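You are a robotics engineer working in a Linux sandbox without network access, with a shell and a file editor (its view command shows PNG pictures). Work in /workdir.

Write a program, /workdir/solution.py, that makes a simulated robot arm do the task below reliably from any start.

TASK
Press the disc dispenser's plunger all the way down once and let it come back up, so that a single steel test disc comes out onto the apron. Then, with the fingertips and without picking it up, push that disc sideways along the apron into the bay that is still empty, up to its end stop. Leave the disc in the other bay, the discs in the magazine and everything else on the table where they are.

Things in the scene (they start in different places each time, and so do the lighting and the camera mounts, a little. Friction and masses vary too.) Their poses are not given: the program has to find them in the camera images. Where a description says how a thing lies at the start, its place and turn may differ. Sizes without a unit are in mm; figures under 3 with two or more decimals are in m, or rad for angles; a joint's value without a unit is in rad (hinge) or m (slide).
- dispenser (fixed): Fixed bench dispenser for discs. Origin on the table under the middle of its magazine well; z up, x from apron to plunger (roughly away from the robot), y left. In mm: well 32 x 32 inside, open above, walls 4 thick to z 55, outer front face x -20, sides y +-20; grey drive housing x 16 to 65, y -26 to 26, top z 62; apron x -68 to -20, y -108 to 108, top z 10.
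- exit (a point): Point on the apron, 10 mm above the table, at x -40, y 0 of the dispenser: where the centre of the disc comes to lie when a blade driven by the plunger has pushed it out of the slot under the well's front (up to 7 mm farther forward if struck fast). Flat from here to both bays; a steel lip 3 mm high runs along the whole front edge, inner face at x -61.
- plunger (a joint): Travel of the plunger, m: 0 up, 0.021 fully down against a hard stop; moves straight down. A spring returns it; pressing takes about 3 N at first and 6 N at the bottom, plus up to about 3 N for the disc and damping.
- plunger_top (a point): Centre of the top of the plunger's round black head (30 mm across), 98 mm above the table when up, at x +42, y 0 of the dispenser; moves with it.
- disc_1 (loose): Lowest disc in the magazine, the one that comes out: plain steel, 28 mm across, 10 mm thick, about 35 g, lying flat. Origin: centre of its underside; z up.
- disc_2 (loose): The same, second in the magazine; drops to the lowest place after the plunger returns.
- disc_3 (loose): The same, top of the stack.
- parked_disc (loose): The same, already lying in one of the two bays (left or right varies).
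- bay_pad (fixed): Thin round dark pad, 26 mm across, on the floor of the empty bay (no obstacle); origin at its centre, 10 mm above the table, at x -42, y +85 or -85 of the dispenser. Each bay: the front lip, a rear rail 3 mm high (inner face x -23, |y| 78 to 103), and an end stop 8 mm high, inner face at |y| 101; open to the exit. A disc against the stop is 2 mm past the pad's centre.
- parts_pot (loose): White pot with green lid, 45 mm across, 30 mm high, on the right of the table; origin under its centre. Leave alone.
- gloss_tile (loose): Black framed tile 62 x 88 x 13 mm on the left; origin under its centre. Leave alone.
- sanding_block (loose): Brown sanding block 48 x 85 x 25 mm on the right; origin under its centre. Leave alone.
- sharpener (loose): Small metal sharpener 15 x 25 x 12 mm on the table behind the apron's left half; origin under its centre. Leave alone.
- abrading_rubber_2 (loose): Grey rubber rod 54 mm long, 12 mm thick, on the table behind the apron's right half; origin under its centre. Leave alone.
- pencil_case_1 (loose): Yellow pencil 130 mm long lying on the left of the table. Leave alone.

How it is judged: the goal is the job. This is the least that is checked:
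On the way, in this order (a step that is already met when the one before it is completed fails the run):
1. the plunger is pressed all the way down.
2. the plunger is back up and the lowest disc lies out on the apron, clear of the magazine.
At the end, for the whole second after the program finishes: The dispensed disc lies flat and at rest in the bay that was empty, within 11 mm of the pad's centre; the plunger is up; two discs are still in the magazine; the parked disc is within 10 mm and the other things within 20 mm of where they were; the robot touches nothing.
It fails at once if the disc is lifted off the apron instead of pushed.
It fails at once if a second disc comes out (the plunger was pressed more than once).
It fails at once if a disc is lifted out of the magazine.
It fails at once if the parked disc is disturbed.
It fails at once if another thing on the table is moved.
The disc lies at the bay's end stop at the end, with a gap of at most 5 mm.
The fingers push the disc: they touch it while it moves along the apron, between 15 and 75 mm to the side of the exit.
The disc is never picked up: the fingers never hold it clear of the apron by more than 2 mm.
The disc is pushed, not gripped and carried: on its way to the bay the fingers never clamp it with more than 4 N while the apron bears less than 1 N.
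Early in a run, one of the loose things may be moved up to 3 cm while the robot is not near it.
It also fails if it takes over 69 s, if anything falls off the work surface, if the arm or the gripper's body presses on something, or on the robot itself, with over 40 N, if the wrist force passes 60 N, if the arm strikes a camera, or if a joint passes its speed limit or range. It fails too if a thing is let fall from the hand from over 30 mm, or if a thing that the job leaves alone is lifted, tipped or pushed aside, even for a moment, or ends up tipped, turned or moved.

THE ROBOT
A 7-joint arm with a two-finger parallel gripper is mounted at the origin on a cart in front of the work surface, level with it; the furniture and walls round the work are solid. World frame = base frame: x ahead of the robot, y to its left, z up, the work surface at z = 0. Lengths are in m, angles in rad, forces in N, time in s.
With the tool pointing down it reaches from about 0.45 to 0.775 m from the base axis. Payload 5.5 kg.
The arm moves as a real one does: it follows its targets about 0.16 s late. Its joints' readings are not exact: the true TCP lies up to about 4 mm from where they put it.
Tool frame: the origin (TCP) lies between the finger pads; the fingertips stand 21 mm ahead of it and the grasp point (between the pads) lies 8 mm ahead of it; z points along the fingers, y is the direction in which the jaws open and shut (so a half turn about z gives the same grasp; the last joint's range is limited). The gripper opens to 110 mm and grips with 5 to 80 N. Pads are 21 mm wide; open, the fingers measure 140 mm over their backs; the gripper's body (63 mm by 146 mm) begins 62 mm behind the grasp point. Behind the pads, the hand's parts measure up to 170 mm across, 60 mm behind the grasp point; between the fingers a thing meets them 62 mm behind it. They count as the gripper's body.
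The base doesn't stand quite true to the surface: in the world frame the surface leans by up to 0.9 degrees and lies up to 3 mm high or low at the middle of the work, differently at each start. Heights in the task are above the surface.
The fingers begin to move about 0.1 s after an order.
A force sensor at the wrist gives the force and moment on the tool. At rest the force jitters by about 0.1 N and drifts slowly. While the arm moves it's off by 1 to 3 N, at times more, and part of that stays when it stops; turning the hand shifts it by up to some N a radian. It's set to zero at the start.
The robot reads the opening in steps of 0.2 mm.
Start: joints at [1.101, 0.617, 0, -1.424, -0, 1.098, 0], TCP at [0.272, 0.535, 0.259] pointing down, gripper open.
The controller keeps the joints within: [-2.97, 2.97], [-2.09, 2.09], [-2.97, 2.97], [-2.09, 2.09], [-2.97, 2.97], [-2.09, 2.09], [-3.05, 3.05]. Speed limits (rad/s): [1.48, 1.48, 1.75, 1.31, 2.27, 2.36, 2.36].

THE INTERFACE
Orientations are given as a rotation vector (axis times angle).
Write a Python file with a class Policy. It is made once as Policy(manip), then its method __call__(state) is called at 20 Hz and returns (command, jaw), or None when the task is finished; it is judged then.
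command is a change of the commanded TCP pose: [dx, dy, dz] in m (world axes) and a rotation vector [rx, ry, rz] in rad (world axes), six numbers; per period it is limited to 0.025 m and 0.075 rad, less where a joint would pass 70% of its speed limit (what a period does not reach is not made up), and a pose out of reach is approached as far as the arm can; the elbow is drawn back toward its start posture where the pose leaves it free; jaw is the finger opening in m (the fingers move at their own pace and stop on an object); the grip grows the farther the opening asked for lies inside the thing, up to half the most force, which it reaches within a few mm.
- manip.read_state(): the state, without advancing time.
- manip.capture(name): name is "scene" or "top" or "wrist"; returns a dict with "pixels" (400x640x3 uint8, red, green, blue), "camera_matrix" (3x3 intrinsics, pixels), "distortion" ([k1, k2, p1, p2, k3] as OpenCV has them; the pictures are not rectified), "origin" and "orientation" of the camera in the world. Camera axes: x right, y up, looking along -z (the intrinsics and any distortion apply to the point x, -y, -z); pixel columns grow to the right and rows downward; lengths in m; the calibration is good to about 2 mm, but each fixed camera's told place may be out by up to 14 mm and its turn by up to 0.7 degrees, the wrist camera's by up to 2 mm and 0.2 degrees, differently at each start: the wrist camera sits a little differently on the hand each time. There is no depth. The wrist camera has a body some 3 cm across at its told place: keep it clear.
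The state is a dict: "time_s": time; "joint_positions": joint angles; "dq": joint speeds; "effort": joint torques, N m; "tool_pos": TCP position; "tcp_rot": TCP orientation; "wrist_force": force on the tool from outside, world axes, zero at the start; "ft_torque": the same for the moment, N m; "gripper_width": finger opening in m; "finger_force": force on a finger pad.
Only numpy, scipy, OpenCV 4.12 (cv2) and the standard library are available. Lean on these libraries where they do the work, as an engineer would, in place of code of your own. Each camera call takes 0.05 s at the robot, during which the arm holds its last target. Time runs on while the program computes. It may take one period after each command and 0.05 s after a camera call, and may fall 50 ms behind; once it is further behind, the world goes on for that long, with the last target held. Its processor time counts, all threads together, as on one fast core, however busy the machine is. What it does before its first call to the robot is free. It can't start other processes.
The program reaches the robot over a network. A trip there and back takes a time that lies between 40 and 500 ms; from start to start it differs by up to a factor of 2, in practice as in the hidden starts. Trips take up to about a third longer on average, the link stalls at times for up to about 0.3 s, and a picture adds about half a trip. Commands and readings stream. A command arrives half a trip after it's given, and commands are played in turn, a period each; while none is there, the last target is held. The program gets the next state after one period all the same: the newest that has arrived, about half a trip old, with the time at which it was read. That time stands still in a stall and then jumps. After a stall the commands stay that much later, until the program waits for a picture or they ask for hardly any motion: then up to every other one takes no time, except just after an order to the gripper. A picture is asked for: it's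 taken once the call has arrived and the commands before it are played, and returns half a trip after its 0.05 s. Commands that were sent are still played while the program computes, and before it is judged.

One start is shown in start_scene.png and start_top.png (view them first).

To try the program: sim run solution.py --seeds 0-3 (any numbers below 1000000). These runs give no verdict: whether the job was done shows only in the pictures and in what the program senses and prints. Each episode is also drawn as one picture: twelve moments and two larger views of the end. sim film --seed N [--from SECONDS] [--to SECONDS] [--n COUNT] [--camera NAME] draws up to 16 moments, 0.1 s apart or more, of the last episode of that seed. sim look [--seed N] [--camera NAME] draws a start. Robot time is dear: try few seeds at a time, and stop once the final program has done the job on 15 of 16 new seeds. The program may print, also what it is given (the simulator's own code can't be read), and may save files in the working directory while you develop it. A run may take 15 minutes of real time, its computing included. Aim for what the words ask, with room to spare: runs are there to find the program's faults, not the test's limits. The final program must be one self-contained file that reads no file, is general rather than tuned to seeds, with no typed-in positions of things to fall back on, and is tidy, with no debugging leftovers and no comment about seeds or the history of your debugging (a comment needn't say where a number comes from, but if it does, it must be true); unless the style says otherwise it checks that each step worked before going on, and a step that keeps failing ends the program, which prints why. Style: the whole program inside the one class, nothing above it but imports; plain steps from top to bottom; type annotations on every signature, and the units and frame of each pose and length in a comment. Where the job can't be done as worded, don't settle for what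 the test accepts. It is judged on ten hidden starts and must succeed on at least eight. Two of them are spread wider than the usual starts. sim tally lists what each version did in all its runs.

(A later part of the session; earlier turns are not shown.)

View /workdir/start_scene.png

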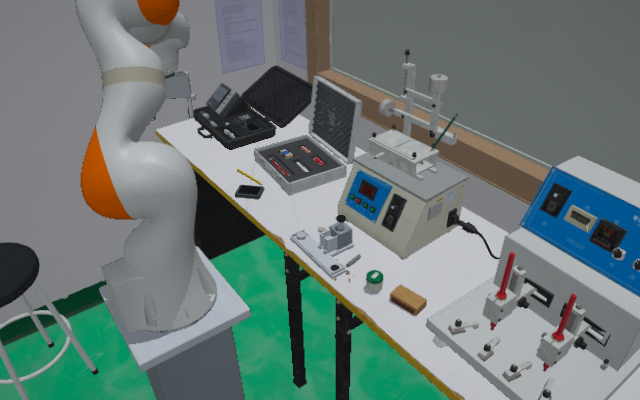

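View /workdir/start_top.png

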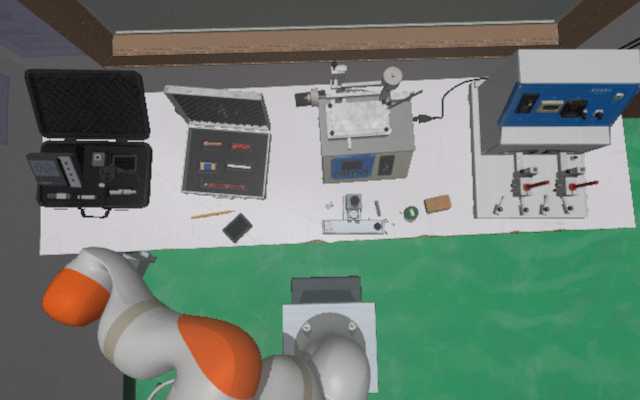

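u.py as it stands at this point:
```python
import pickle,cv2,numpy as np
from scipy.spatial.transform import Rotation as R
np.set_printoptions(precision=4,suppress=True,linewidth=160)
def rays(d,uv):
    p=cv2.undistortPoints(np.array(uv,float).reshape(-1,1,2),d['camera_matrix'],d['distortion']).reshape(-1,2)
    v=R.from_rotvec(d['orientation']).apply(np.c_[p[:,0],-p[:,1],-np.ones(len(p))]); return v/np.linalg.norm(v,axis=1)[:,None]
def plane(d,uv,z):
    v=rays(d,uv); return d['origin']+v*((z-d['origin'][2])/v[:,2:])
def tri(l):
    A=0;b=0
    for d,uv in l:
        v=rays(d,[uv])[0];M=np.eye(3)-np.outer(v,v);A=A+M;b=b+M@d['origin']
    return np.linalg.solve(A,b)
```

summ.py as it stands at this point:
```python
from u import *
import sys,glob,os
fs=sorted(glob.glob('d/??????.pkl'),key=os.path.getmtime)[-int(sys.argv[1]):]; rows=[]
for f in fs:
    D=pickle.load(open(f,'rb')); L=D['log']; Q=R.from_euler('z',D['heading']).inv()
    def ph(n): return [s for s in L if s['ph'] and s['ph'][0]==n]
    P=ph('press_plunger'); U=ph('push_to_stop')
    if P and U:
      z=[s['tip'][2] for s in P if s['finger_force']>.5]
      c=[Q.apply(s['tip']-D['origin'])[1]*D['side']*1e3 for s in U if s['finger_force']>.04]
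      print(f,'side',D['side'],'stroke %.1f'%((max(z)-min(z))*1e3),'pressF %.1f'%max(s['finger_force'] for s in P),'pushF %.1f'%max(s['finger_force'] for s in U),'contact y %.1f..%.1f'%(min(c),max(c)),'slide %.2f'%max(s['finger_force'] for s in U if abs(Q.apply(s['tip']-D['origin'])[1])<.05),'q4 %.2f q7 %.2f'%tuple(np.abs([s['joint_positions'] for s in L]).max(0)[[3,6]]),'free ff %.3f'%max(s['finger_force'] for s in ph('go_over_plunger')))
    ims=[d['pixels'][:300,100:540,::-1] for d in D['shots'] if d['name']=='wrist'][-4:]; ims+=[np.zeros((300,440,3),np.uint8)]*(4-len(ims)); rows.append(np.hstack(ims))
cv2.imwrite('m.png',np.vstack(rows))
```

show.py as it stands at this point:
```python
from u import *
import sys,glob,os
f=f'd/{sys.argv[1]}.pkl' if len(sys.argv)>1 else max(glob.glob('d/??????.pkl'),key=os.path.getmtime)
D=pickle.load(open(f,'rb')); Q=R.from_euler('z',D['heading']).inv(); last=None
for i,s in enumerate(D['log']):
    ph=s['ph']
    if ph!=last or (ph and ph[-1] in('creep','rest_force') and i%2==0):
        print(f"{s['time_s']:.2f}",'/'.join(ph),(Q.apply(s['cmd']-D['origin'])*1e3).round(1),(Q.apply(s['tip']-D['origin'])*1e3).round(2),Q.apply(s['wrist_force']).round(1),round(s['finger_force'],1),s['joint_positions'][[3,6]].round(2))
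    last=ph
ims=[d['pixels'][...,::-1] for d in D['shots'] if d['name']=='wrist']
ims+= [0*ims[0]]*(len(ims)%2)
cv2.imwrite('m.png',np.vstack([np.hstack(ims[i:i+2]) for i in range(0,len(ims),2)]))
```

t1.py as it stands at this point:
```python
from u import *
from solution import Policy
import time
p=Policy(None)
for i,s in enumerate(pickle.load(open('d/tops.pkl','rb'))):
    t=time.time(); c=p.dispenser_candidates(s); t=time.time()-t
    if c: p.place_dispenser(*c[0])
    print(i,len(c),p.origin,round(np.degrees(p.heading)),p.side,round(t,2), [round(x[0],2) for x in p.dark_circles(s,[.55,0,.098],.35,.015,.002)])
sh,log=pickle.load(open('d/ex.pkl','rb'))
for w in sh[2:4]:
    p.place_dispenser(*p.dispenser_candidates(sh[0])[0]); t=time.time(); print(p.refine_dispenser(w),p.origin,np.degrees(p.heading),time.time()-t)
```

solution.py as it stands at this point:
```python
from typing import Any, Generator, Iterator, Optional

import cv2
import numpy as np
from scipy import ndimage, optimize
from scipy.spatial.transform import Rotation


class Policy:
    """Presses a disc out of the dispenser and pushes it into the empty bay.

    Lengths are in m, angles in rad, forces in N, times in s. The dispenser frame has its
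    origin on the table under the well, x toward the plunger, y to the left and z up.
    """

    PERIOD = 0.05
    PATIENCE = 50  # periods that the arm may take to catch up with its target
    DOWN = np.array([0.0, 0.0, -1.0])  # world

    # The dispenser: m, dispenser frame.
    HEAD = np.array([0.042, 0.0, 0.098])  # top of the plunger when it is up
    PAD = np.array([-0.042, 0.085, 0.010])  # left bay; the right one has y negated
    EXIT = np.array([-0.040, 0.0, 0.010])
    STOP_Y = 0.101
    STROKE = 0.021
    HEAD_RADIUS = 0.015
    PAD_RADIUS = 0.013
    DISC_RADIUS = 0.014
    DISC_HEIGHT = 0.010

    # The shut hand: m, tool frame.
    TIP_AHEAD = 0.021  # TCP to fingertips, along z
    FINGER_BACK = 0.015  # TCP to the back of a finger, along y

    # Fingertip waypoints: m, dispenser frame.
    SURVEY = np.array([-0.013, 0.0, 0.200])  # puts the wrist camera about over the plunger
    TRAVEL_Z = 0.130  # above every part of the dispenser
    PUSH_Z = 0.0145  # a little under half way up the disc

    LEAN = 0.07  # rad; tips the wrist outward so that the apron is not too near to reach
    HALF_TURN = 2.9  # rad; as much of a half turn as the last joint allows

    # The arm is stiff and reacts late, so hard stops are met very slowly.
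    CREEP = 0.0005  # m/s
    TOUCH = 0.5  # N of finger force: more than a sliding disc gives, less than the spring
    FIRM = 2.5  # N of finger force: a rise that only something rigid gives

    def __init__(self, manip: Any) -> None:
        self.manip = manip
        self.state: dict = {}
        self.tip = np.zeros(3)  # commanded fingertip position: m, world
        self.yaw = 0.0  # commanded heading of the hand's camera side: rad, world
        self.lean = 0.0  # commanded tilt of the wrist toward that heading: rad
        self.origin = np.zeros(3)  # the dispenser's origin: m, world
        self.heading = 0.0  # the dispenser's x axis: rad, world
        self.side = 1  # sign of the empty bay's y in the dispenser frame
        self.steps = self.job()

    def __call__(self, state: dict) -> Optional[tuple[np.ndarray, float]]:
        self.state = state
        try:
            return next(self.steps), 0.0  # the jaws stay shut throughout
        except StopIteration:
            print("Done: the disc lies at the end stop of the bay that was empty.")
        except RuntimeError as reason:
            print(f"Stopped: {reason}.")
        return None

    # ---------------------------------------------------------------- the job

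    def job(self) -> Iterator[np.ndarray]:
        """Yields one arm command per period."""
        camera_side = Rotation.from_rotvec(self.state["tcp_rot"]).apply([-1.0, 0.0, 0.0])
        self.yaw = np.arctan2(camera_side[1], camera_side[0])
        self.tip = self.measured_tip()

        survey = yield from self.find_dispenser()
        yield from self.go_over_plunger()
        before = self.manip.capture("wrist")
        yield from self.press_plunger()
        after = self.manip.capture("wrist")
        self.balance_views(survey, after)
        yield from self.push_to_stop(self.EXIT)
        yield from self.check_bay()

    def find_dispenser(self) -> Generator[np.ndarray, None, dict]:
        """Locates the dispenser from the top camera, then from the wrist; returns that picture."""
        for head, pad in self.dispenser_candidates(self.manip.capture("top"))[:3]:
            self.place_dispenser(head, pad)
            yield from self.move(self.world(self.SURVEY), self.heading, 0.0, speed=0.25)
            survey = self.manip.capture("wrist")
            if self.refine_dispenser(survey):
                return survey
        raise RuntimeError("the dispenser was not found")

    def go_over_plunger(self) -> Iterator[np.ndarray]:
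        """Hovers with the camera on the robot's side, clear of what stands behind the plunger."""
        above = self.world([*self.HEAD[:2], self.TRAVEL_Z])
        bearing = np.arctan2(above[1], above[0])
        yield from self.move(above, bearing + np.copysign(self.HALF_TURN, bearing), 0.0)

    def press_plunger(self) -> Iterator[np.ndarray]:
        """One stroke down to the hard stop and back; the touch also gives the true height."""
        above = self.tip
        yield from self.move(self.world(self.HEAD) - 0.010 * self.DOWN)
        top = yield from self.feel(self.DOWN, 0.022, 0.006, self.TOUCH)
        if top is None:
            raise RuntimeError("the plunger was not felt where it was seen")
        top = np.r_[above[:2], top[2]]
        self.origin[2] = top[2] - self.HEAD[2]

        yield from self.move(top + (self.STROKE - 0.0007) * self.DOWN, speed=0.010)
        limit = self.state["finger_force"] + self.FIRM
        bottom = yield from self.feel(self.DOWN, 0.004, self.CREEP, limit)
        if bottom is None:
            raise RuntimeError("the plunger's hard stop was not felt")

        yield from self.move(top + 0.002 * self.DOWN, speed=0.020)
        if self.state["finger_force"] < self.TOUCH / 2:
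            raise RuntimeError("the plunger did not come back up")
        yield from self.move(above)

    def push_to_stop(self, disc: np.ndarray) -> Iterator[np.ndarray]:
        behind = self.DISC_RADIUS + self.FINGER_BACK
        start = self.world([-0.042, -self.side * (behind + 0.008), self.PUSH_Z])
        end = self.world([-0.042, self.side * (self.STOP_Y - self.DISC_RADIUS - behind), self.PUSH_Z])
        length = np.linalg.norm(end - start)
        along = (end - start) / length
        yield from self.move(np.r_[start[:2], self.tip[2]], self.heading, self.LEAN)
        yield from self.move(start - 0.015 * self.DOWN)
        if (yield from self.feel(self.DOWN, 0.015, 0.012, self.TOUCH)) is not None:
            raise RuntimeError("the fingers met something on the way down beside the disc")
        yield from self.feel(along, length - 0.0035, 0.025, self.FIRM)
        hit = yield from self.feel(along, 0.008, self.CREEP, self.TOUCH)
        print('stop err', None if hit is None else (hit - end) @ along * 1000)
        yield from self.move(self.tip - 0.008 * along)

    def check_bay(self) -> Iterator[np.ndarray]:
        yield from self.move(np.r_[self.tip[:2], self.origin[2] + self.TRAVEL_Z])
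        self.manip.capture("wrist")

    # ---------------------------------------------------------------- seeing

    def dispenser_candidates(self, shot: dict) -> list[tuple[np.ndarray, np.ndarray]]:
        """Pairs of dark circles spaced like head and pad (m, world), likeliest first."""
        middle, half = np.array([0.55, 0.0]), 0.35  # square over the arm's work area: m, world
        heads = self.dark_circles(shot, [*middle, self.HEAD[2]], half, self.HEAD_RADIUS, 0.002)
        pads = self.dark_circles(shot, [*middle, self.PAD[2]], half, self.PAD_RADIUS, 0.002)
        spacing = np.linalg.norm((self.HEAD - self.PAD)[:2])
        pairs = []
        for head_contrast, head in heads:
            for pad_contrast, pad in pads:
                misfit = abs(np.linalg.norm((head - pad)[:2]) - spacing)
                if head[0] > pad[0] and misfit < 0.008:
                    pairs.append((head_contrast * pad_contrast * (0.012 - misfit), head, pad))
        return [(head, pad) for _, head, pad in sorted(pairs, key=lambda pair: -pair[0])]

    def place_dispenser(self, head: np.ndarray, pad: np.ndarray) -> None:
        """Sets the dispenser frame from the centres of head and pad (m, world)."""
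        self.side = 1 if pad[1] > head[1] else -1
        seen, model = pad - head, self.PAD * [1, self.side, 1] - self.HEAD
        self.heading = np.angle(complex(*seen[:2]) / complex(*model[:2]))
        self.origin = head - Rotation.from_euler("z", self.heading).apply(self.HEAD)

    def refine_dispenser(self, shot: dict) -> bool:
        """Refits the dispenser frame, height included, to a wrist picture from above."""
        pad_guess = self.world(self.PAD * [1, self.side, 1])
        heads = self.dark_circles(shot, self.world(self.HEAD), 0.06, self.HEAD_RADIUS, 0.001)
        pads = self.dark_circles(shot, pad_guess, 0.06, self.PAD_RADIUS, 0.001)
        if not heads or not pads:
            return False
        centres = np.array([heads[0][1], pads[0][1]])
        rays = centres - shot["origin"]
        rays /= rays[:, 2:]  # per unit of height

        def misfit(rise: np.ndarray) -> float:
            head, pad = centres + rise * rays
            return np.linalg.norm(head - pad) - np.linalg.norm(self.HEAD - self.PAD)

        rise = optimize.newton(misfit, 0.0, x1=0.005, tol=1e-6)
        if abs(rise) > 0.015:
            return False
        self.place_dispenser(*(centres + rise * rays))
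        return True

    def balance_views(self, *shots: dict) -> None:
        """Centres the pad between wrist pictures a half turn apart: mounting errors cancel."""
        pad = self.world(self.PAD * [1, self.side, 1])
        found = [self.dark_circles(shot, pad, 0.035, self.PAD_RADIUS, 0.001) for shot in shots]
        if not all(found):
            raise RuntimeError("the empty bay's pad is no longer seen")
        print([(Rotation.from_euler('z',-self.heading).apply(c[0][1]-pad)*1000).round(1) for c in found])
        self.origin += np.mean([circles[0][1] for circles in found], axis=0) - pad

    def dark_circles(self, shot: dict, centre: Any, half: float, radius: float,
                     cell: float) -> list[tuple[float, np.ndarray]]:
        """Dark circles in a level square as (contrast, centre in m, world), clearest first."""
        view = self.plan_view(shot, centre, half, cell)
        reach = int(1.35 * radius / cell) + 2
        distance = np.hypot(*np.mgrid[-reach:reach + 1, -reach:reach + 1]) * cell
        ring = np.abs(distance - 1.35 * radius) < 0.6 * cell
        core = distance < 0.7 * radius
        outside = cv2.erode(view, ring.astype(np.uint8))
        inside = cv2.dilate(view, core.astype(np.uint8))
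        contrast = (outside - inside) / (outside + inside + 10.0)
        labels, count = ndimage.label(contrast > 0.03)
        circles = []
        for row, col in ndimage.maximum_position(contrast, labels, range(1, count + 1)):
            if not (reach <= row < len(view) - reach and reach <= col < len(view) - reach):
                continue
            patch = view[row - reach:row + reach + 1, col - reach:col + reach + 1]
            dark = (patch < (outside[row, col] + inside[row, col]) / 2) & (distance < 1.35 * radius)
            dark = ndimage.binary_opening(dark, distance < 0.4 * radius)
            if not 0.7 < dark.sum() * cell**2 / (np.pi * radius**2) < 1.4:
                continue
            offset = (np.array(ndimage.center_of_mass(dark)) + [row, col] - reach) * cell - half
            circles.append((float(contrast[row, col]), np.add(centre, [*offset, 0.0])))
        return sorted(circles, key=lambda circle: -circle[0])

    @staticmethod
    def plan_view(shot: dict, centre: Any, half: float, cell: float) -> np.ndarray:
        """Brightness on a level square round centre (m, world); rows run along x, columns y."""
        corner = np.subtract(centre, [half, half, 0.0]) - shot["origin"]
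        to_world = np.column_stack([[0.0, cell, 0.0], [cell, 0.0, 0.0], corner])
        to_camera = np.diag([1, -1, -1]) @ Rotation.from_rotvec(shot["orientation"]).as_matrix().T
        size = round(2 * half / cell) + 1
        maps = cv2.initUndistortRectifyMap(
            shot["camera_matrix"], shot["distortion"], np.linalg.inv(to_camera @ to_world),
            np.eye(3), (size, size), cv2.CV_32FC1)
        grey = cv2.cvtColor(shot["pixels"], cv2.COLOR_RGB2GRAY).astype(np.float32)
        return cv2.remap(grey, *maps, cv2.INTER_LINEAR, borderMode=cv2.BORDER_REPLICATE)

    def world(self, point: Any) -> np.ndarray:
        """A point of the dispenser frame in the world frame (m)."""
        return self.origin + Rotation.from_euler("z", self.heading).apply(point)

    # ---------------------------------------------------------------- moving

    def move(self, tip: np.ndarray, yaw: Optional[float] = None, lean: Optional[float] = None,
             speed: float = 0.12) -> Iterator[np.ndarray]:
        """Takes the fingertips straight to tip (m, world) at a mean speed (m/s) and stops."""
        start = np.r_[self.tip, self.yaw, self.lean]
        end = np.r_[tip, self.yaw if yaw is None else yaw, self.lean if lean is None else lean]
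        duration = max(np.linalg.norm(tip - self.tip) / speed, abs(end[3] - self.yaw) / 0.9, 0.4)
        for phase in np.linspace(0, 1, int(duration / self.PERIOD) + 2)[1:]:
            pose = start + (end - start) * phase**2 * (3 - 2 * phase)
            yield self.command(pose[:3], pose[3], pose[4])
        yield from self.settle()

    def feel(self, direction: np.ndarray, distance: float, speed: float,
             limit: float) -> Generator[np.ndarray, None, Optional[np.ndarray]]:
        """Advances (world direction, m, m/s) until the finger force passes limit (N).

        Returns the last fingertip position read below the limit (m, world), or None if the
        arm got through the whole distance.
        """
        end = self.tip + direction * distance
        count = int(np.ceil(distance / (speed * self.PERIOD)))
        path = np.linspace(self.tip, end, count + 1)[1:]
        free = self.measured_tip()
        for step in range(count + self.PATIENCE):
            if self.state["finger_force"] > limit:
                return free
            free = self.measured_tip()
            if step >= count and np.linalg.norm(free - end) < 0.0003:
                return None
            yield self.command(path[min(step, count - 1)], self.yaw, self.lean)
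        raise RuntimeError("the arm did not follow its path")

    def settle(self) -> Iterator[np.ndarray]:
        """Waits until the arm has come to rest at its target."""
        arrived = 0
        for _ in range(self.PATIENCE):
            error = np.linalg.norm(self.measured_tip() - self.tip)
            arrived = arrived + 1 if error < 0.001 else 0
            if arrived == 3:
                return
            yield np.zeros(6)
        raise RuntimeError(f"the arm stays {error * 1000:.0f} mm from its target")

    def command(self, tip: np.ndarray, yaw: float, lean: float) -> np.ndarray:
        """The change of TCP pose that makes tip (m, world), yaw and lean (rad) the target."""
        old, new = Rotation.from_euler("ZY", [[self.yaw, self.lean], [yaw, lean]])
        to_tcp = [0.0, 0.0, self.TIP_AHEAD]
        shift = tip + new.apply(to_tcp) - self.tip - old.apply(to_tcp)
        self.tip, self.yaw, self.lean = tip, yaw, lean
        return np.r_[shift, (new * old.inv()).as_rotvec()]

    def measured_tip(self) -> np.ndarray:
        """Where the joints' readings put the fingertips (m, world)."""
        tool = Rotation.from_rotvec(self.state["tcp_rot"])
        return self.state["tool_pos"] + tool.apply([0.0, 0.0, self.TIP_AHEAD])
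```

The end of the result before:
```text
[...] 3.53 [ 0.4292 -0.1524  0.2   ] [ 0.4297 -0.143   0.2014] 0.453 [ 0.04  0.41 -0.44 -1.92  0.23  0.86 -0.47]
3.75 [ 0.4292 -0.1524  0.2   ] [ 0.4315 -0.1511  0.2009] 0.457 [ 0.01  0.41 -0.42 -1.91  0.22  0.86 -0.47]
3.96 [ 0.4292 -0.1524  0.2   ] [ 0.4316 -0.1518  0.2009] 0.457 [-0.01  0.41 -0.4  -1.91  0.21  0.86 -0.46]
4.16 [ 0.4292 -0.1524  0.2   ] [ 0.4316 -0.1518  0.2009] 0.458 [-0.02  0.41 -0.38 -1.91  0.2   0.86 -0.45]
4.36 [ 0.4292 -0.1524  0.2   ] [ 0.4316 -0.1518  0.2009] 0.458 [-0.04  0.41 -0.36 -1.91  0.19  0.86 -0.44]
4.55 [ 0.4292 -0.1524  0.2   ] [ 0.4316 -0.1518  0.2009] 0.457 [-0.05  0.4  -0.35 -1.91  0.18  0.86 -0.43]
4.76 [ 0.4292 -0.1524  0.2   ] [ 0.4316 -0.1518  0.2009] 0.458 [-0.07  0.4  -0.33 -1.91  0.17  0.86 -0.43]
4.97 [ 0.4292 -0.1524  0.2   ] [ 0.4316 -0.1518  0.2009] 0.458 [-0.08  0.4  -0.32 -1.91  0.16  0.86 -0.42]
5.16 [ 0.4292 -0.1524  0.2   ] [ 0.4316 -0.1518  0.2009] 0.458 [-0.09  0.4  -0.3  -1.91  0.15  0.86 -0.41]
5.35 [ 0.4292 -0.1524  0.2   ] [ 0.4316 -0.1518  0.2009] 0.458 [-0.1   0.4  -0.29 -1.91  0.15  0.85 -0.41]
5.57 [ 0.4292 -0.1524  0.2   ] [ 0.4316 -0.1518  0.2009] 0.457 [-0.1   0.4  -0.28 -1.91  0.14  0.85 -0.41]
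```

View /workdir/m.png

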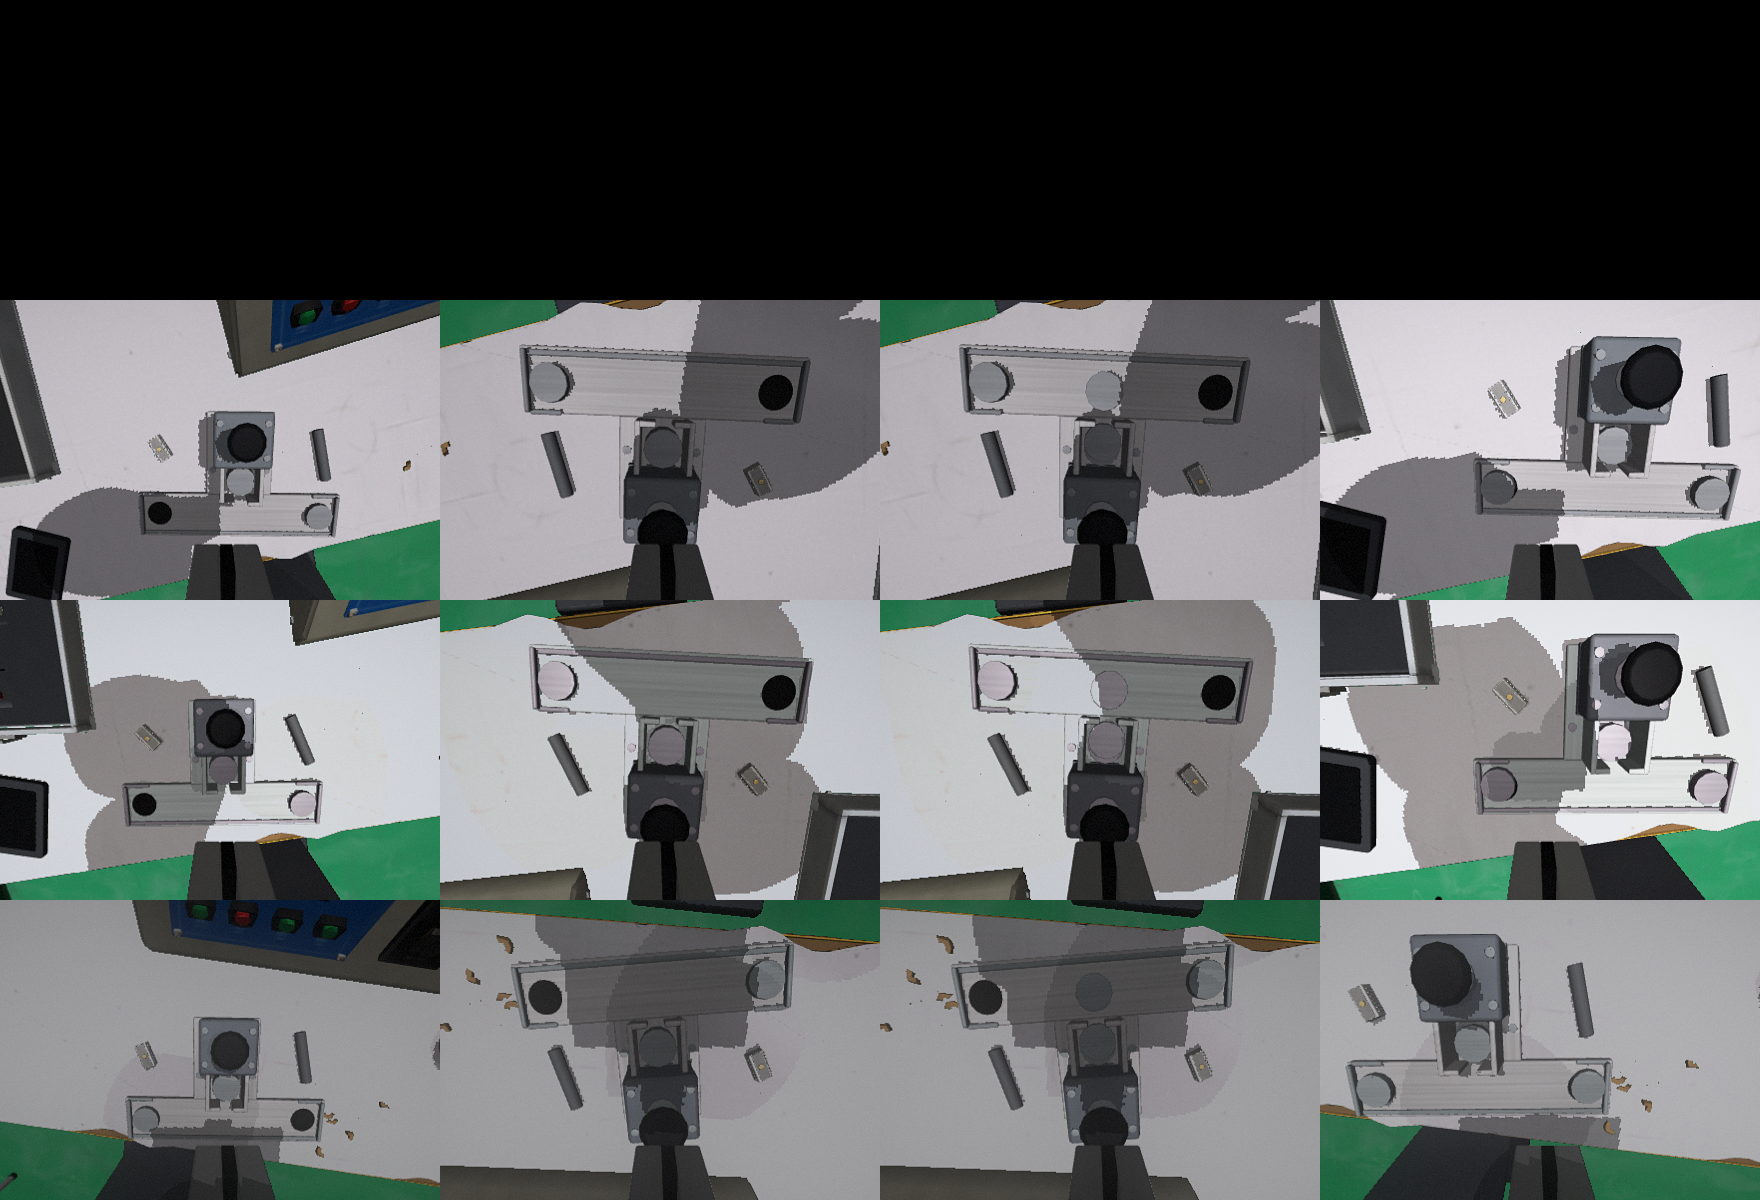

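```bash
cd /workdir; cat > t2.py <<'E'
from u import *
import glob
from solution import Policy
def plan(shot,centre,half,cell):
    out=[]
    for c in range(3):
        out.append(Policy.plan_view(dict(shot,pixels=np.repeat(shot['pixels'][...,c:c+1],3,2)),centre,half,cell))
    return np.dstack(out)
def rim(shot,centre,eps,sig):
    cell=.0005;half=.026
    v=cv2.GaussianBlur(np.log(plan(shot,centre,half,cell)+10),(0,0),sig)
    gx,gy=np.gradient(v,axis=(0,1)); g=gx+1j*gy
    f=(g*g).sum(2)/((abs(g)**2).sum(2)+eps**2)
    x,y=np.mgrid[-32:33,-32:33]*cell; z=x+1j*y
    k=np.exp(-2j*np.angle(z))*(abs(abs(z)-.014)<.0006); k/=abs(k).sum()
    from scipy.signal import fftconvolve
    s=fftconvolve(f,k,'valid').real
    i=np.unravel_index(s.argmax(),s.shape); return s.max(),(np.array(i)-20)*.5,v
rows=[]
for f in glob.glob('d/??????.pkl'):
    D=pickle.load(open(f,'rb')); 
    if len(D['shots'])<5: continue
    p=Policy(None);p.origin=D['origin'];p.heading=D['heading'];b,a,e=D['shots'][-3:]
    ex=p.world([-.04,0,.02]);bay=p.world([-.042,.087*D['side'],.02]); Q=R.from_euler('z',-p.heading).as_matrix()[:2,:2]
    for eps,sig in((.003,1.5),(.006,1.5),(.005,1),(.01,1)):
        r=[rim(*x,eps,sig) for x in((b,ex),(a,ex),(e,bay))]
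        print(f,eps,sig,[(round(float(x[0]),2),(Q@x[1]).round(1).tolist()) for x in r])
    rows.append(np.hstack([cv2.resize(cv2.normalize(np.exp(x[2]),None,0,255,cv2.NORM_MINMAX)[::-1,::-1,::-1],None,fx=2,fy=2) for x in r]))
cv2.imwrite('m.png',np.vstack(rows).astype(np.uint8))
E
python3 t2.py
```

View /workdir/m.png

```text
d/2cdfc4.pkl 0.003 1.5 [(0.28, [-4.3, -1.5]), (0.72, [-1.6, 0.1]), (0.79, [1.2, -0.7])]
d/2cdfc4.pkl 0.006 1.5 [(0.27, [-10.1, -0.8]), (0.71, [-1.6, 0.1]), (0.78, [1.2, -0.7])]
d/2cdfc4.pkl 0.005 1 [(0.27, [-4.4, -1.0]), (0.68, [-1.9, -0.5]), (0.76, [1.1, -0.3])]
d/2cdfc4.pkl 0.01 1 [(0.25, [-10.2, -0.3]), (0.67, [-1.9, -0.5]), (0.75, [1.1, -0.3])]
d/ec3805.pkl 0.003 1.5 [(0.22, [10.8, -5.1]), (0.73, [1.2, -1.4]), (0.87, [3.7, -1.5])]
d/ec3805.pkl 0.006 1.5 [(0.22, [10.8, -5.1]), (0.71, [1.2, -1.4]), (0.86, [3.7, -1.5])]
d/ec3805.pkl 0.005 1 [(0.2, [10.8, -5.1]), (0.7, [0.7, -1.4]), (0.85, [3.7, -1.0])]
d/ec3805.pkl 0.01 1 [(0.2, [10.8, -5.1]), (0.67, [0.7, -1.4]), (0.84, [3.7, -1.0])]
d/8fa621.pkl 0.003 1.5 [(0.32, [8.5, 5.9]), (0.81, [1.5, -5.6]), (0.75, [1.2, -1.4])]
d/8fa621.pkl 0.006 1.5 [(0.32, [8.5, 5.9]), (0.8, [1.5, -5.6]), (0.74, [1.2, -1.4])]
d/8fa621.pkl 0.005 1 [(0.31, [8.5, 5.9]), (0.77, [2.0, -5.8]), (0.74, [1.2, -1.4])]
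d/8fa621.pkl 0.01 1 [(0.3, [8.6, 6.3]), (0.76, [2.0, -5.8]), (0.72, [1.2, -1.4])]
d/a0536e.pkl 0.003 1.5 [(0.26, [-11.4, -8.4]), (0.93, [1.1, 0.3]), (0.86, [1.9, 2.2])]
d/a0536e.pkl 0.006 1.5 [(0.25, [-11.4, -8.4]), (0.93, [1.1, 0.3]), (0.85, [1.9, 2.2])]
d/a0536e.pkl 0.005 1 [(0.25, [-11.4, -8.4]), (0.88, [1.1, 0.3]), (0.83, [1.8, 1.7])]
d/a0536e.pkl 0.01 1 [(0.22, [-11.4, -8.4]), (0.87, [1.1, 0.3]), (0.81, [1.8, 1.7])]
```

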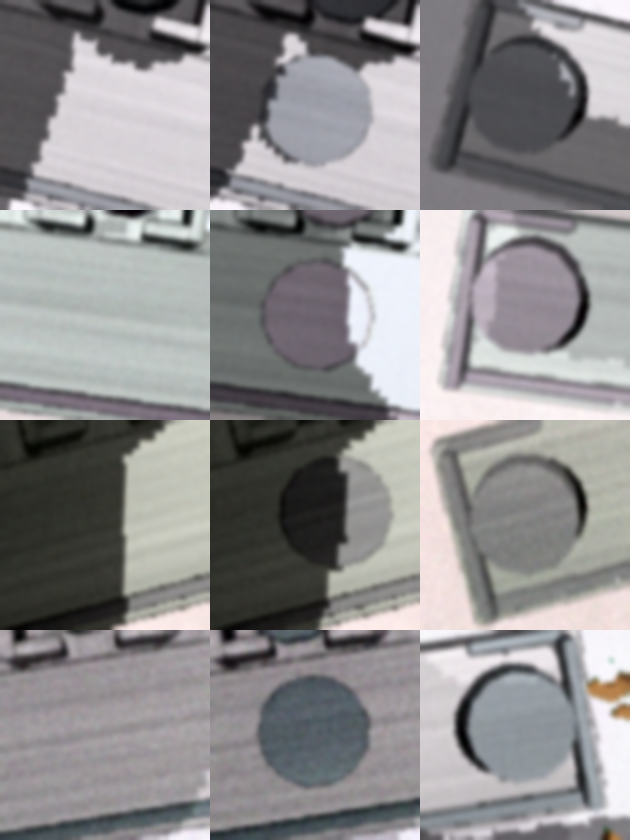

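```bash
cd /workdir; cat > solution.py <<'E'
from typing import Any, Generator, Iterator, Optional

import cv2
import numpy as np
from numpy.typing import ArrayLike
from scipy import ndimage, optimize, signal
from scipy.spatial.transform import Rotation


class Policy:
    """Presses one disc out of the dispenser and pushes it into the empty bay.

    The dispenser frame has its origin on the table under the well, x toward the plunger, y to
    the left and z up. The jaws stay shut: the fingertips press, the back of one finger pushes.
    """

    PERIOD = 0.05  # s
    PATIENCE = 50  # periods that the arm may take to catch up with its target
    UP = np.array([0.0, 0.0, 1.0])  # unit vector, world and dispenser frame alike

    # The dispenser and its discs: m, dispenser frame.
    HEAD = np.array([0.042, 0.0, 0.098])  # top of the plunger when it is up
    PAD = np.array([-0.042, 0.085, 0.010])  # of the left bay; the right one has y negated
    EXIT = np.array([-0.040, 0.0, 0.010])
    STOP_Y = 0.101
    STROKE = 0.021
    HEAD_RADIUS = 0.015
    PAD_RADIUS = 0.013
    DISC_RADIUS = 0.014
    DISC_HEIGHT = 0.010

    # The shut hand: m, tool frame.
    TIP_AHEAD = 0.021  # TCP to fingertips, along z
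    FINGER_BACK = 0.015  # TCP to the back of a finger, along y

    # Where the fingertips go: m, dispenser frame.
    SURVEY = np.array([-0.013, 0.0, 0.200])  # puts the wrist camera about over the plunger
    VIEW_SHIFTS = ([0.0, 0.0, 0.0], [0.0, 0.04, 0.0], [0.0, -0.04, 0.0])  # tried in turn
    TRAVEL_Z = 0.130  # above every part of the dispenser
    PUSH_Z = 0.0145  # a little under half way up the disc

    LEAN = 0.07  # rad; tips the wrist outward so that the apron is not too near to reach
    HALF_TURN = 2.9  # rad; a half turn, less a margin to the last joint's limit

    # The arm is stiff and reacts late, so hard stops are met very slowly.
    CREEP = 0.0005  # m/s
    TOUCH = 0.5  # N of finger force: more than a sliding disc gives, less than the spring
    FIRM = 2.5  # N of finger force: a rise that only something rigid gives

    def __init__(self, manip: Any) -> None:
        self.manip = manip
        self.state: dict = {}
        self.tip = np.zeros(3)  # commanded fingertip position: m, world
        self.yaw = 0.0  # commanded heading of the hand's camera side: rad, world
        self.lean = 0.0  # commanded tilt of the wrist toward that heading: rad
        self.origin = np.zeros(3)  # the dispenser's origin: m, world
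        self.heading = 0.0  # the dispenser's x axis: rad, world
        self.side = 1  # sign of the empty bay's y in the dispenser frame
        self.steps = self.job()

    def __call__(self, state: dict) -> Optional[tuple[np.ndarray, float]]:
        self.state = state
        command = next(self.steps, None)
        return None if command is None else (command, 0.0)

    # ------------------------------------------------------------------ the job

    def job(self) -> Iterator[np.ndarray]:
        """Yields one arm command per period."""
        self.adopt_measured_pose()
        try:
            survey = yield from self.find_dispenser()
            yield from self.press_plunger()
            camera_error = self.calibrate_on_pad(survey, self.manip.capture("wrist"))
            disc = yield from self.find_disc(self.world(self.EXIT), -camera_error, "at the exit")
            yield from self.push_to_stop(disc)
            yield from self.check_bay(camera_error)
        except RuntimeError as reason:
            print(f"Stopped: {reason}.")
            yield from self.glide(self.at_travel_height(self.tip), self.yaw, self.lean, 0.05)

    def find_dispenser(self) -> Generator[np.ndarray, None, dict]:
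        """Places the dispenser frame from the top camera, then from the wrist camera.

        Returns the wrist picture, taken with the camera on the far side of the hand.
        """
        if not any(self.locate_roughly(self.manip.capture("top")) for _ in range(3)):
            raise RuntimeError("the top camera shows no plunger with an empty bay beside it")
        for shift in self.VIEW_SHIFTS:
            yield from self.move(self.world(self.SURVEY + shift), self.heading, speed=0.22)
            survey = self.manip.capture("wrist")
            if self.locate_finely(survey):
                return survey
        raise RuntimeError("the wrist camera shows no plunger with an empty bay beside it")

    def press_plunger(self) -> Iterator[np.ndarray]:
        """One stroke to the hard stop and back, never repeated: that could free a second disc."""
        # The camera goes to the robot's side, clear of whatever stands behind the plunger.
        head = self.world(self.HEAD)  # m, world
        bearing = np.arctan2(head[1], head[0])
        turned = bearing + np.copysign(self.HALF_TURN, bearing)
        yield from self.move(self.at_travel_height(head), turned)

        # The first touch gives the dispenser's true height.
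        yield from self.move(head + 0.010 * self.UP)
        touch = yield from self.feel(-self.UP, 0.022, 0.006, self.TOUCH)
        if touch is None:
            raise RuntimeError("the plunger was not felt where it was seen")
        self.origin[2] = touch[2] - self.HEAD[2]
        head = self.world(self.HEAD)

        yield from self.move(head - (self.STROKE - 0.0007) * self.UP, speed=0.010)
        limit = self.state["finger_force"] + self.FIRM
        if (yield from self.feel(-self.UP, 0.004, self.CREEP, limit)) is None:
            raise RuntimeError("the plunger's hard stop was not felt")

        # Just short of its top, a plunger that has followed still bears on the fingers.
        yield from self.move(head - 0.003 * self.UP, speed=0.020)
        if self.state["finger_force"] < self.TOUCH / 2:
            raise RuntimeError("the plunger did not come back up")
        yield from self.move(self.at_travel_height(head))

    def calibrate_on_pad(self, far_shot: dict, near_shot: dict) -> np.ndarray:
        """Centres the pad between two wrist pictures taken about a half turn apart.

        The camera's mounting error changes sign with the turn, so it cancels in the mean.
        Returns the error of things seen with the camera on the far side (m, world).
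        """
        pad = self.world(self.PAD * [1, self.side, 1])  # m, world
        far, near = (self.dark_circles(shot, pad, 0.035, self.PAD_RADIUS, 0.001)
                     for shot in (far_shot, near_shot))
        if not far or not near:
            raise RuntimeError("the empty bay's pad is no longer seen")
        self.origin += (far[0] + near[0]) / 2 - pad
        return (far[0] - near[0]) / 2

    def find_disc(self, expected: np.ndarray, camera_error: np.ndarray,
                  place: str) -> Generator[np.ndarray, None, np.ndarray]:
        """Centre of the underside of the disc near expected (all m, world)."""
        viewpoint = self.tip  # m, world
        to_top = self.DISC_HEIGHT * self.UP + camera_error
        for shift in self.VIEW_SHIFTS:
            if any(shift):
                yield from self.move(viewpoint + self.world(shift) - self.origin)
            top = self.disc_rim(self.manip.capture("wrist"), expected + to_top)
            if top is not None:
                return top - to_top
        raise RuntimeError(f"no disc is seen {place}")

    def push_to_stop(self, disc: np.ndarray) -> Iterator[np.ndarray]:
        """Slides the disc from where it lies (m, world) against the empty bay's end stop."""
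        travel = self.seat() - disc  # m, world
        length = np.linalg.norm(travel)
        along = travel / length
        run_up, last_bit = 0.008, 0.003  # m, along the push
        start = disc - (self.DISC_RADIUS + self.FINGER_BACK + run_up) * along  # m, world
        start[2] = self.origin[2] + self.PUSH_Z
        square_to_push = np.arctan2(-self.side * along[0], self.side * along[1])

        yield from self.move(self.at_travel_height(start), square_to_push, self.LEAN)
        yield from self.move(start + 0.015 * self.UP)
        if (yield from self.feel(-self.UP, 0.015, 0.012, self.TOUCH)) is not None:
            raise RuntimeError("the fingers met something on the way down beside the disc")

        stop = yield from self.feel(along, run_up + length - last_bit, 0.025, self.FIRM)
        if stop is None:
            stop = yield from self.feel(along, 3 * last_bit, self.CREEP, self.TOUCH)
        yield from self.move((self.tip if stop is None else stop) - run_up * along)
        if stop is None:
            raise RuntimeError("the bay's end stop was not felt")
        yield from self.move(self.at_travel_height(self.tip))

    def check_bay(self, camera_error: np.ndarray) -> Iterator[np.ndarray]:
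        """Looks whether the disc lies at the end stop; camera_error is in m, world."""
        disc = yield from self.find_disc(self.seat(), camera_error, "in the bay")
        across, along, _ = Rotation.from_euler("z", -self.heading).apply(self.seat() - disc)
        gap = self.side * along  # m
        if gap > 0.004 or abs(across) > 0.008:
            raise RuntimeError(f"the disc lies {gap * 1000:.1f} mm from the end stop and "
                               f"{abs(across) * 1000:.1f} mm from the bay's middle")
        print(f"Done: the disc lies at the end stop (gap as seen {gap * 1000:.1f} mm).")

    # ------------------------------------------------------------------ the dispenser frame

    def world(self, point: ArrayLike) -> np.ndarray:
        """A point of the dispenser frame in the world frame (m)."""
        return self.origin + Rotation.from_euler("z", self.heading).apply(point)

    def seat(self) -> np.ndarray:
        """Centre of the underside of a disc against the empty bay's end stop (m, world)."""
        return self.world([self.PAD[0], self.side * (self.STOP_Y - self.DISC_RADIUS), self.PAD[2]])

    def at_travel_height(self, point: np.ndarray) -> np.ndarray:
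        """The point (m, world), raised if need be to pass over the dispenser."""
        return np.r_[point[:2], max(point[2], self.origin[2] + self.TRAVEL_Z)]

    def place_dispenser(self, head: np.ndarray, pad: np.ndarray) -> None:
        """Sets the frame from the centres of head and pad (m, world), its x facing away."""
        self.side = 1 if pad[1] > head[1] else -1
        seen, model = pad - head, self.PAD * [1, self.side, 1] - self.HEAD
        self.heading = np.angle(complex(*seen[:2]) / complex(*model[:2]))
        self.origin = head - Rotation.from_euler("z", self.heading).apply(self.HEAD)

    def spacing_error(self, head: np.ndarray, pad: np.ndarray) -> float:
        """How much farther apart two centres (m, world) are than head and pad should be (m)."""
        return np.linalg.norm((head - pad)[:2]) - np.linalg.norm((self.HEAD - self.PAD)[:2])

    # ------------------------------------------------------------------ seeing

    def locate_roughly(self, shot: dict) -> bool:
        """Searches the arm's work area for two dark circles spaced like head and pad."""
        middle, half = (0.55, 0.0), 0.35  # square in front of the robot: m, world
        heads = self.dark_circles(shot, [*middle, self.HEAD[2]], half, self.HEAD_RADIUS, 0.002)
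        pads = self.dark_circles(shot, [*middle, self.PAD[2]], half, self.PAD_RADIUS, 0.002)
        for head in heads:
            for pad in pads:
                if head[0] > pad[0] and abs(self.spacing_error(head, pad)) < 0.008:
                    self.place_dispenser(head, pad)
                    return True
        return False

    def locate_finely(self, shot: dict) -> bool:
        """Refits the frame to a close picture; the spacing of head and pad fixes the height."""
        pad = self.world(self.PAD * [1, self.side, 1])  # m, world
        heads = self.dark_circles(shot, self.world(self.HEAD), 0.065, self.HEAD_RADIUS, 0.001)
        pads = self.dark_circles(shot, pad, 0.065, self.PAD_RADIUS, 0.001)
        if not heads or not pads:
            return False
        centres = np.array([heads[0], pads[0]])  # m, world
        rays = centres - shot["origin"]
        rays /= rays[:, 2:]  # per unit of height
        rise = optimize.least_squares(lambda z: self.spacing_error(*(centres + z * rays)), 0.0).x[0]
        if abs(rise) > 0.015:
            return False
        self.place_dispenser(*(centres + rise * rays))
        return True

    def dark_circles(self, shot: dict, centre: ArrayLike, half: float, radius: float,
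                     cell: float) -> list[np.ndarray]:
        """Centres (m, world) of dark circles of a radius (m) in a plan view, clearest first."""
        view = self.plan_view(shot, centre, half, cell).mean(axis=2)
        reach = int(1.35 * radius / cell) + 2
        distance = np.hypot(*np.mgrid[-reach:reach + 1, -reach:reach + 1]) * cell
        ring = np.abs(distance - 1.35 * radius) < 0.6 * cell
        outside = cv2.erode(view, ring.astype(np.uint8))
        inside = cv2.dilate(view, (distance < 0.7 * radius).astype(np.uint8))
        contrast = (outside - inside) / (outside + inside + 10.0)
        labels, count = ndimage.label(contrast > 0.03)
        peaks = ndimage.maximum_position(contrast, labels, range(1, count + 1))
        circles = []
        for row, col in sorted(peaks, key=lambda peak: -contrast[peak]):
            if not (reach <= row < len(view) - reach and reach <= col < len(view) - reach):
                continue
            patch = view[row - reach:row + reach + 1, col - reach:col + reach + 1]
            dark = (patch < (outside[row, col] + inside[row, col]) / 2) & (distance < 1.35 * radius)
            dark = ndimage.binary_opening(dark, distance < 0.4 * radius)
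            if 0.7 < dark.sum() * cell**2 / (np.pi * radius**2) < 1.4:
                offset = (np.add(ndimage.center_of_mass(dark), [row, col]) - reach) * cell - half
                circles.append(np.add(centre, [*offset, 0.0]))
        return circles

    def disc_rim(self, shot: dict, expected: np.ndarray) -> Optional[np.ndarray]:
        """Centre of a disc's top face near expected (m, world), or None.

        Steel on steel has little contrast, so the direction of edges counts, not their strength.
        """
        cell, search, reach = 0.0005, 20, 32  # m per cell; cells searched; half the template
        view = self.plan_view(shot, expected, (search + reach) * cell, cell)
        view = cv2.GaussianBlur(np.log(view + 10.0), (0, 0), 1.5)
        slope = np.gradient(view, axis=0) + 1j * np.gradient(view, axis=1)
        direction = (slope**2).sum(axis=2) / ((np.abs(slope)**2).sum(axis=2) + 1e-5)
        x, y = np.mgrid[-reach:reach + 1, -reach:reach + 1] * cell
        rim = np.abs(np.hypot(x, y) - self.DISC_RADIUS) < 1.2 * cell
        template = rim * np.exp(-2j * np.arctan2(y, x)) / rim.sum()
        agreement = signal.fftconvolve(direction, template, mode="valid").real
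        if agreement.max() < 0.42:
            return None
        row, col = ndimage.maximum_position(agreement)
        return expected + np.array([row - search, col - search, 0.0]) * cell

    @staticmethod
    def plan_view(shot: dict, centre: ArrayLike, half: float, cell: float) -> np.ndarray:
        """The picture mapped onto a level square: rows run along world x, columns along y.

        centre is in m, world; half (half the side) and cell (one pixel) are in m.
        """
        corner = np.subtract(centre, [half, half, 0.0]) - shot["origin"]
        to_world = np.column_stack([[0.0, cell, 0.0], [cell, 0.0, 0.0], corner])
        to_camera = np.diag([1, -1, -1]) @ Rotation.from_rotvec(shot["orientation"]).as_matrix().T
        size = round(2 * half / cell) + 1
        maps = cv2.initUndistortRectifyMap(
            shot["camera_matrix"], shot["distortion"], np.linalg.inv(to_camera @ to_world),
            np.eye(3), (size, size), cv2.CV_32FC1)
        return cv2.remap(shot["pixels"].astype(np.float32), *maps, cv2.INTER_LINEAR,
                         borderMode=cv2.BORDER_REPLICATE)

    # ------------------------------------------------------------------ moving

    def move(self, tip: np.ndarray, yaw: Optional[float] = None, lean: Optional[float] = None,
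             speed: float = 0.12) -> Iterator[np.ndarray]:
        """Takes the hand to a pose, as glide does, and waits until it has arrived."""
        yield from self.glide(tip, self.yaw if yaw is None else yaw,
                              self.lean if lean is None else lean, speed)
        arrived = 0
        for _ in range(self.PATIENCE):
            error = np.linalg.norm(self.measured_tip() - tip)  # m
            arrived = arrived + 1 if error < 0.001 else 0
            if arrived == 3:
                return
            yield np.zeros(6)
        raise RuntimeError(f"the arm stays {error * 1000:.0f} mm from its target")

    def glide(self, tip: np.ndarray, yaw: float, lean: float, speed: float) -> Iterator[np.ndarray]:
        """Eases the target to tip (m, world), yaw and lean (rad) at a mean speed (m/s).

        The path curves round the base, since a long chord would pass too near it to reach.
        """
        start, end = (np.array([np.hypot(x, y), np.arctan2(y, x), z, *angles])
                      for (x, y, z), *angles in ((self.tip, self.yaw, self.lean), (tip, yaw, lean)))
        duration = max(np.linalg.norm(tip - self.tip) / speed, abs(yaw - self.yaw) / 0.9, 0.4)
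        for phase in np.linspace(0, 1, int(duration / self.PERIOD) + 2)[1:]:
            radius, bearing, z, *angles = start + (end - start) * phase**2 * (3 - 2 * phase)
            point = np.array([radius * np.cos(bearing), radius * np.sin(bearing), z])
            yield self.command(point, *angles)

    def feel(self, direction: np.ndarray, distance: float, speed: float,
             limit: float) -> Generator[np.ndarray, None, Optional[np.ndarray]]:
        """Advances straight (world direction, m, m/s) until the finger force passes limit (N).

        Returns the last fingertip position read below the limit (m, world), or None if the
        arm got through the whole distance.
        """
        count = int(np.ceil(distance / (speed * self.PERIOD)))
        path = np.linspace(self.tip, self.tip + direction * distance, count + 1)[1:]  # m, world
        free = self.measured_tip()
        for step in range(count + self.PATIENCE):
            if self.state["finger_force"] > limit:
                return free
            free = self.measured_tip()
            if step >= count and np.linalg.norm(free - path[-1]) < 0.0005:
                return None
            yield self.command(path[min(step, count - 1)], self.yaw, self.lean)
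        raise RuntimeError("the arm did not follow its path")

    def command(self, tip: np.ndarray, yaw: float, lean: float) -> np.ndarray:
        """The change of TCP pose that makes tip (m, world), yaw and lean (rad) the target."""
        old, new = Rotation.from_euler("ZY", [[self.yaw, self.lean], [yaw, lean]])
        to_tcp = self.TIP_AHEAD * self.UP
        shift = tip + new.apply(to_tcp) - self.tip - old.apply(to_tcp)
        self.tip, self.yaw, self.lean = tip, yaw, lean
        return np.r_[shift, (new * old.inv()).as_rotvec()]

    def adopt_measured_pose(self) -> None:
        """Takes the pose of the resting, downward-pointing hand as the target."""
        camera_side = Rotation.from_rotvec(self.state["tcp_rot"]).apply([-1.0, 0.0, 0.0])
        self.tip, self.yaw = self.measured_tip(), np.arctan2(camera_side[1], camera_side[0])

    def measured_tip(self) -> np.ndarray:
        """Where the joints' readings put the fingertips (m, world)."""
        tool = Rotation.from_rotvec(self.state["tcp_rot"])
        return self.state["tool_pos"] + tool.apply([0.0, 0.0, self.TIP_AHEAD])
E
cat > t3.py <<'E'
from u import *
from solution import Policy
import glob,sys,os,re
src=open('solution.py').read().replace("circles.append(","LOG.append(round(float(contrast[row,col]),2));circles.append(").replace("        if agreement.max() <","        LOG.append(round(float(agreement.max()),2))\n        if agreement.max() <")
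LOG=[]; exec(src)
p=Policy(None)
if len(sys.argv)<2:
  m=[]
  for s in pickle.load(open('d/tops.pkl','rb')):
    LOG.clear(); assert p.locate_roughly(s); m.append(min(LOG)); assert len(LOG)<=4,LOG
  print('top min contrast',sorted(m)[:6])
for f in sorted(glob.glob('d/??????.pkl'),key=os.path.getmtime)[-int((sys.argv+[9])[1]):]:
    D=pickle.load(open(f,'rb')); S=D['shots']
    if len(S)<5: continue
    LOG.clear(); p.locate_roughly(S[0]); a=LOG[:]; o=p.origin.copy(); LOG.clear(); ok=p.locate_finely(S[1]); b=LOG[:]; dz=(p.origin-D['origin'])[2]*1e3; do=(o-D['origin'])[:2]*1e3
    p.origin[2]=D['origin'][2]; LOG.clear(); e=p.calibrate_on_pad(S[1],S[-2]); c=LOG[:]; LOG.clear()
    Q=R.from_euler('z',-p.heading); x=p.world(p.EXIT)+[0,0,.01]-e; d=p.disc_rim(S[-2],x); y=p.seat()+[0,0,.01]+e; g=p.disc_rim(S[-1],y)
    print(f[2:8],len(S),'top',a,do.round(0),'wrist',b,c[1:],'dz %.1f'%dz,'camerr',(e[:2]*1e3).round(1),'rim',LOG,(Q.apply(d-x)[:2]*1e3).round(1),(Q.apply(g-y)[:2]*1e3).round(1))
E
python3 t3.py; cat solution.py tail.py > dev.py; sim run dev.py --seeds 25,4,17,23; python3 summ.py 4; python3 t3.py 4
```

View /workdir/m.png

```text
seed 25: ran (45.6 s)
  peaks (forces smoothed over 0.04 s; joint_speed as a share of its limit): {'wrist_N': 18.84, 'joint_speed': 0.53}
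  printed:
    Done: the disc lies at the end stop (gap as seen 2.4 mm).
    tag 809727 origin [ 4.503e-01 -1.506e-01  1.000e-04] heading -4.4 side 1
seed 4: ran (45.42 s)
  peaks (forces smoothed over 0.04 s; joint_speed as a share of its limit): {'wrist_N': 19.58, 'joint_speed': 0.51}
  printed:
    Done: the disc lies at the end stop (gap as seen 2.1 mm).
    tag 45c34d origin [ 0.4893 -0.0193  0.0015] heading -15.0 side -1
seed 17: ran (45.18 s)
  peaks (forces smoothed over 0.04 s; joint_speed as a share of its limit): {'wrist_N': 17.68, 'joint_speed': 0.52}
  printed:
    Done: the disc lies at the end stop (gap as seen 0.6 mm).
    tag 041a7d origin [ 0.4873 -0.1964 -0.0029] heading -5.2 side -1
seed 23: ran (42.98 s)
  peaks (forces smoothed over 0.04 s; joint_speed as a share of its limit): {'wrist_N': 17.33, 'joint_speed': 0.5}
  printed:
    Done: the disc lies at the end stop (gap as seen -1.3 mm).
    tag 5a0026 origin [0.4802 0.0446 0.0014] heading -13.5 side 1
seed 4 drawn, picture: /workdir/pics/film_12_4.png
seed 17 drawn, picture: /workdir/pics/film_12_17.png
seed 23 drawn, picture: /workdir/pics/film_12_23.png
seed 25 drawn, picture: /workdir/pics/film_12_25.png
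4 run
5a0026 5 top [0.33, 0.04, 0.39, 0.26] [ 3. -6.] wrist [0.4, 0.54] [0.58] dz 0.3 camerr [-1.   0.8] rim [0.77, 0.73] [1.  0.2] [-0.8  1.3]
45c34d 5 top [0.48, 0.42, 0.28, 0.16] [-10.   7.] wrist [0.34, 0.53] [0.64] dz 2.8 camerr [-0.3  1.2] rim [0.89, 0.76] [ 0.3 -1. ] [2.  2.1]
041a7d 5 top [0.25, 0.26, 0.09, 0.06] [-15.  11.] wrist [0.45, 0.58] [0.62] dz -2.2 camerr [0.8 1.2] rim [0.93, 0.72] [0.5 0. ] [1.  0.6]
809727 5 top [0.15, 0.31, 0.16] [-8. -3.] wrist [0.43, 0.47] [0.48] dz 3.2 camerr [-1.1  2.9] rim [0.73, 0.78] [-0.5  0.5] [ 1.7 -2.4]
Traceback (most recent call last):
  File "/workdir/t3.py", line 10, in <module>
    LOG.clear(); assert p.locate_roughly(s); m.append(min(LOG)); assert len(LOG)<=4,LOG
                                                                        ^^^^^^^^^^^
AssertionError: [0.3, 0.05, 0.04, 0.27, 0.26, 0.05]
Traceback (most recent call last):
  File "/workdir/summ.py", line 11, in <module>
    print(f,'side',D['side'],'stroke %.1f'%((max(z)-min(z))*1e3),'pressF %.1f'%max(s['finger_force'] for s in P),'pushF %.1f'%max(s['finger_force'] for s in U),'contact y %.1f..%.1f'%(min(c),max(c)),'slide %.2f'%max(s['finger_force'] for s in U if abs(Q.apply(s['tip']-D['origin'])[1])<.05),'q4 %.2f q7 %.2f'%tuple(np.abs([s['joint_positions'] for s in L]).max(0)[[3,6]]),'free ff %.3f'%max(s['finger_force'] for s in ph('go_over_plunger')))
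                                                                                                                                                                                                                                                                                                                                                                                                   ~~~^^^^^^^^^^^^^^^^^^^^^^^^^^^^^^^^^^^^^^^^^^^^^^^^^^
ValueError: max() iterable argument is empty
```

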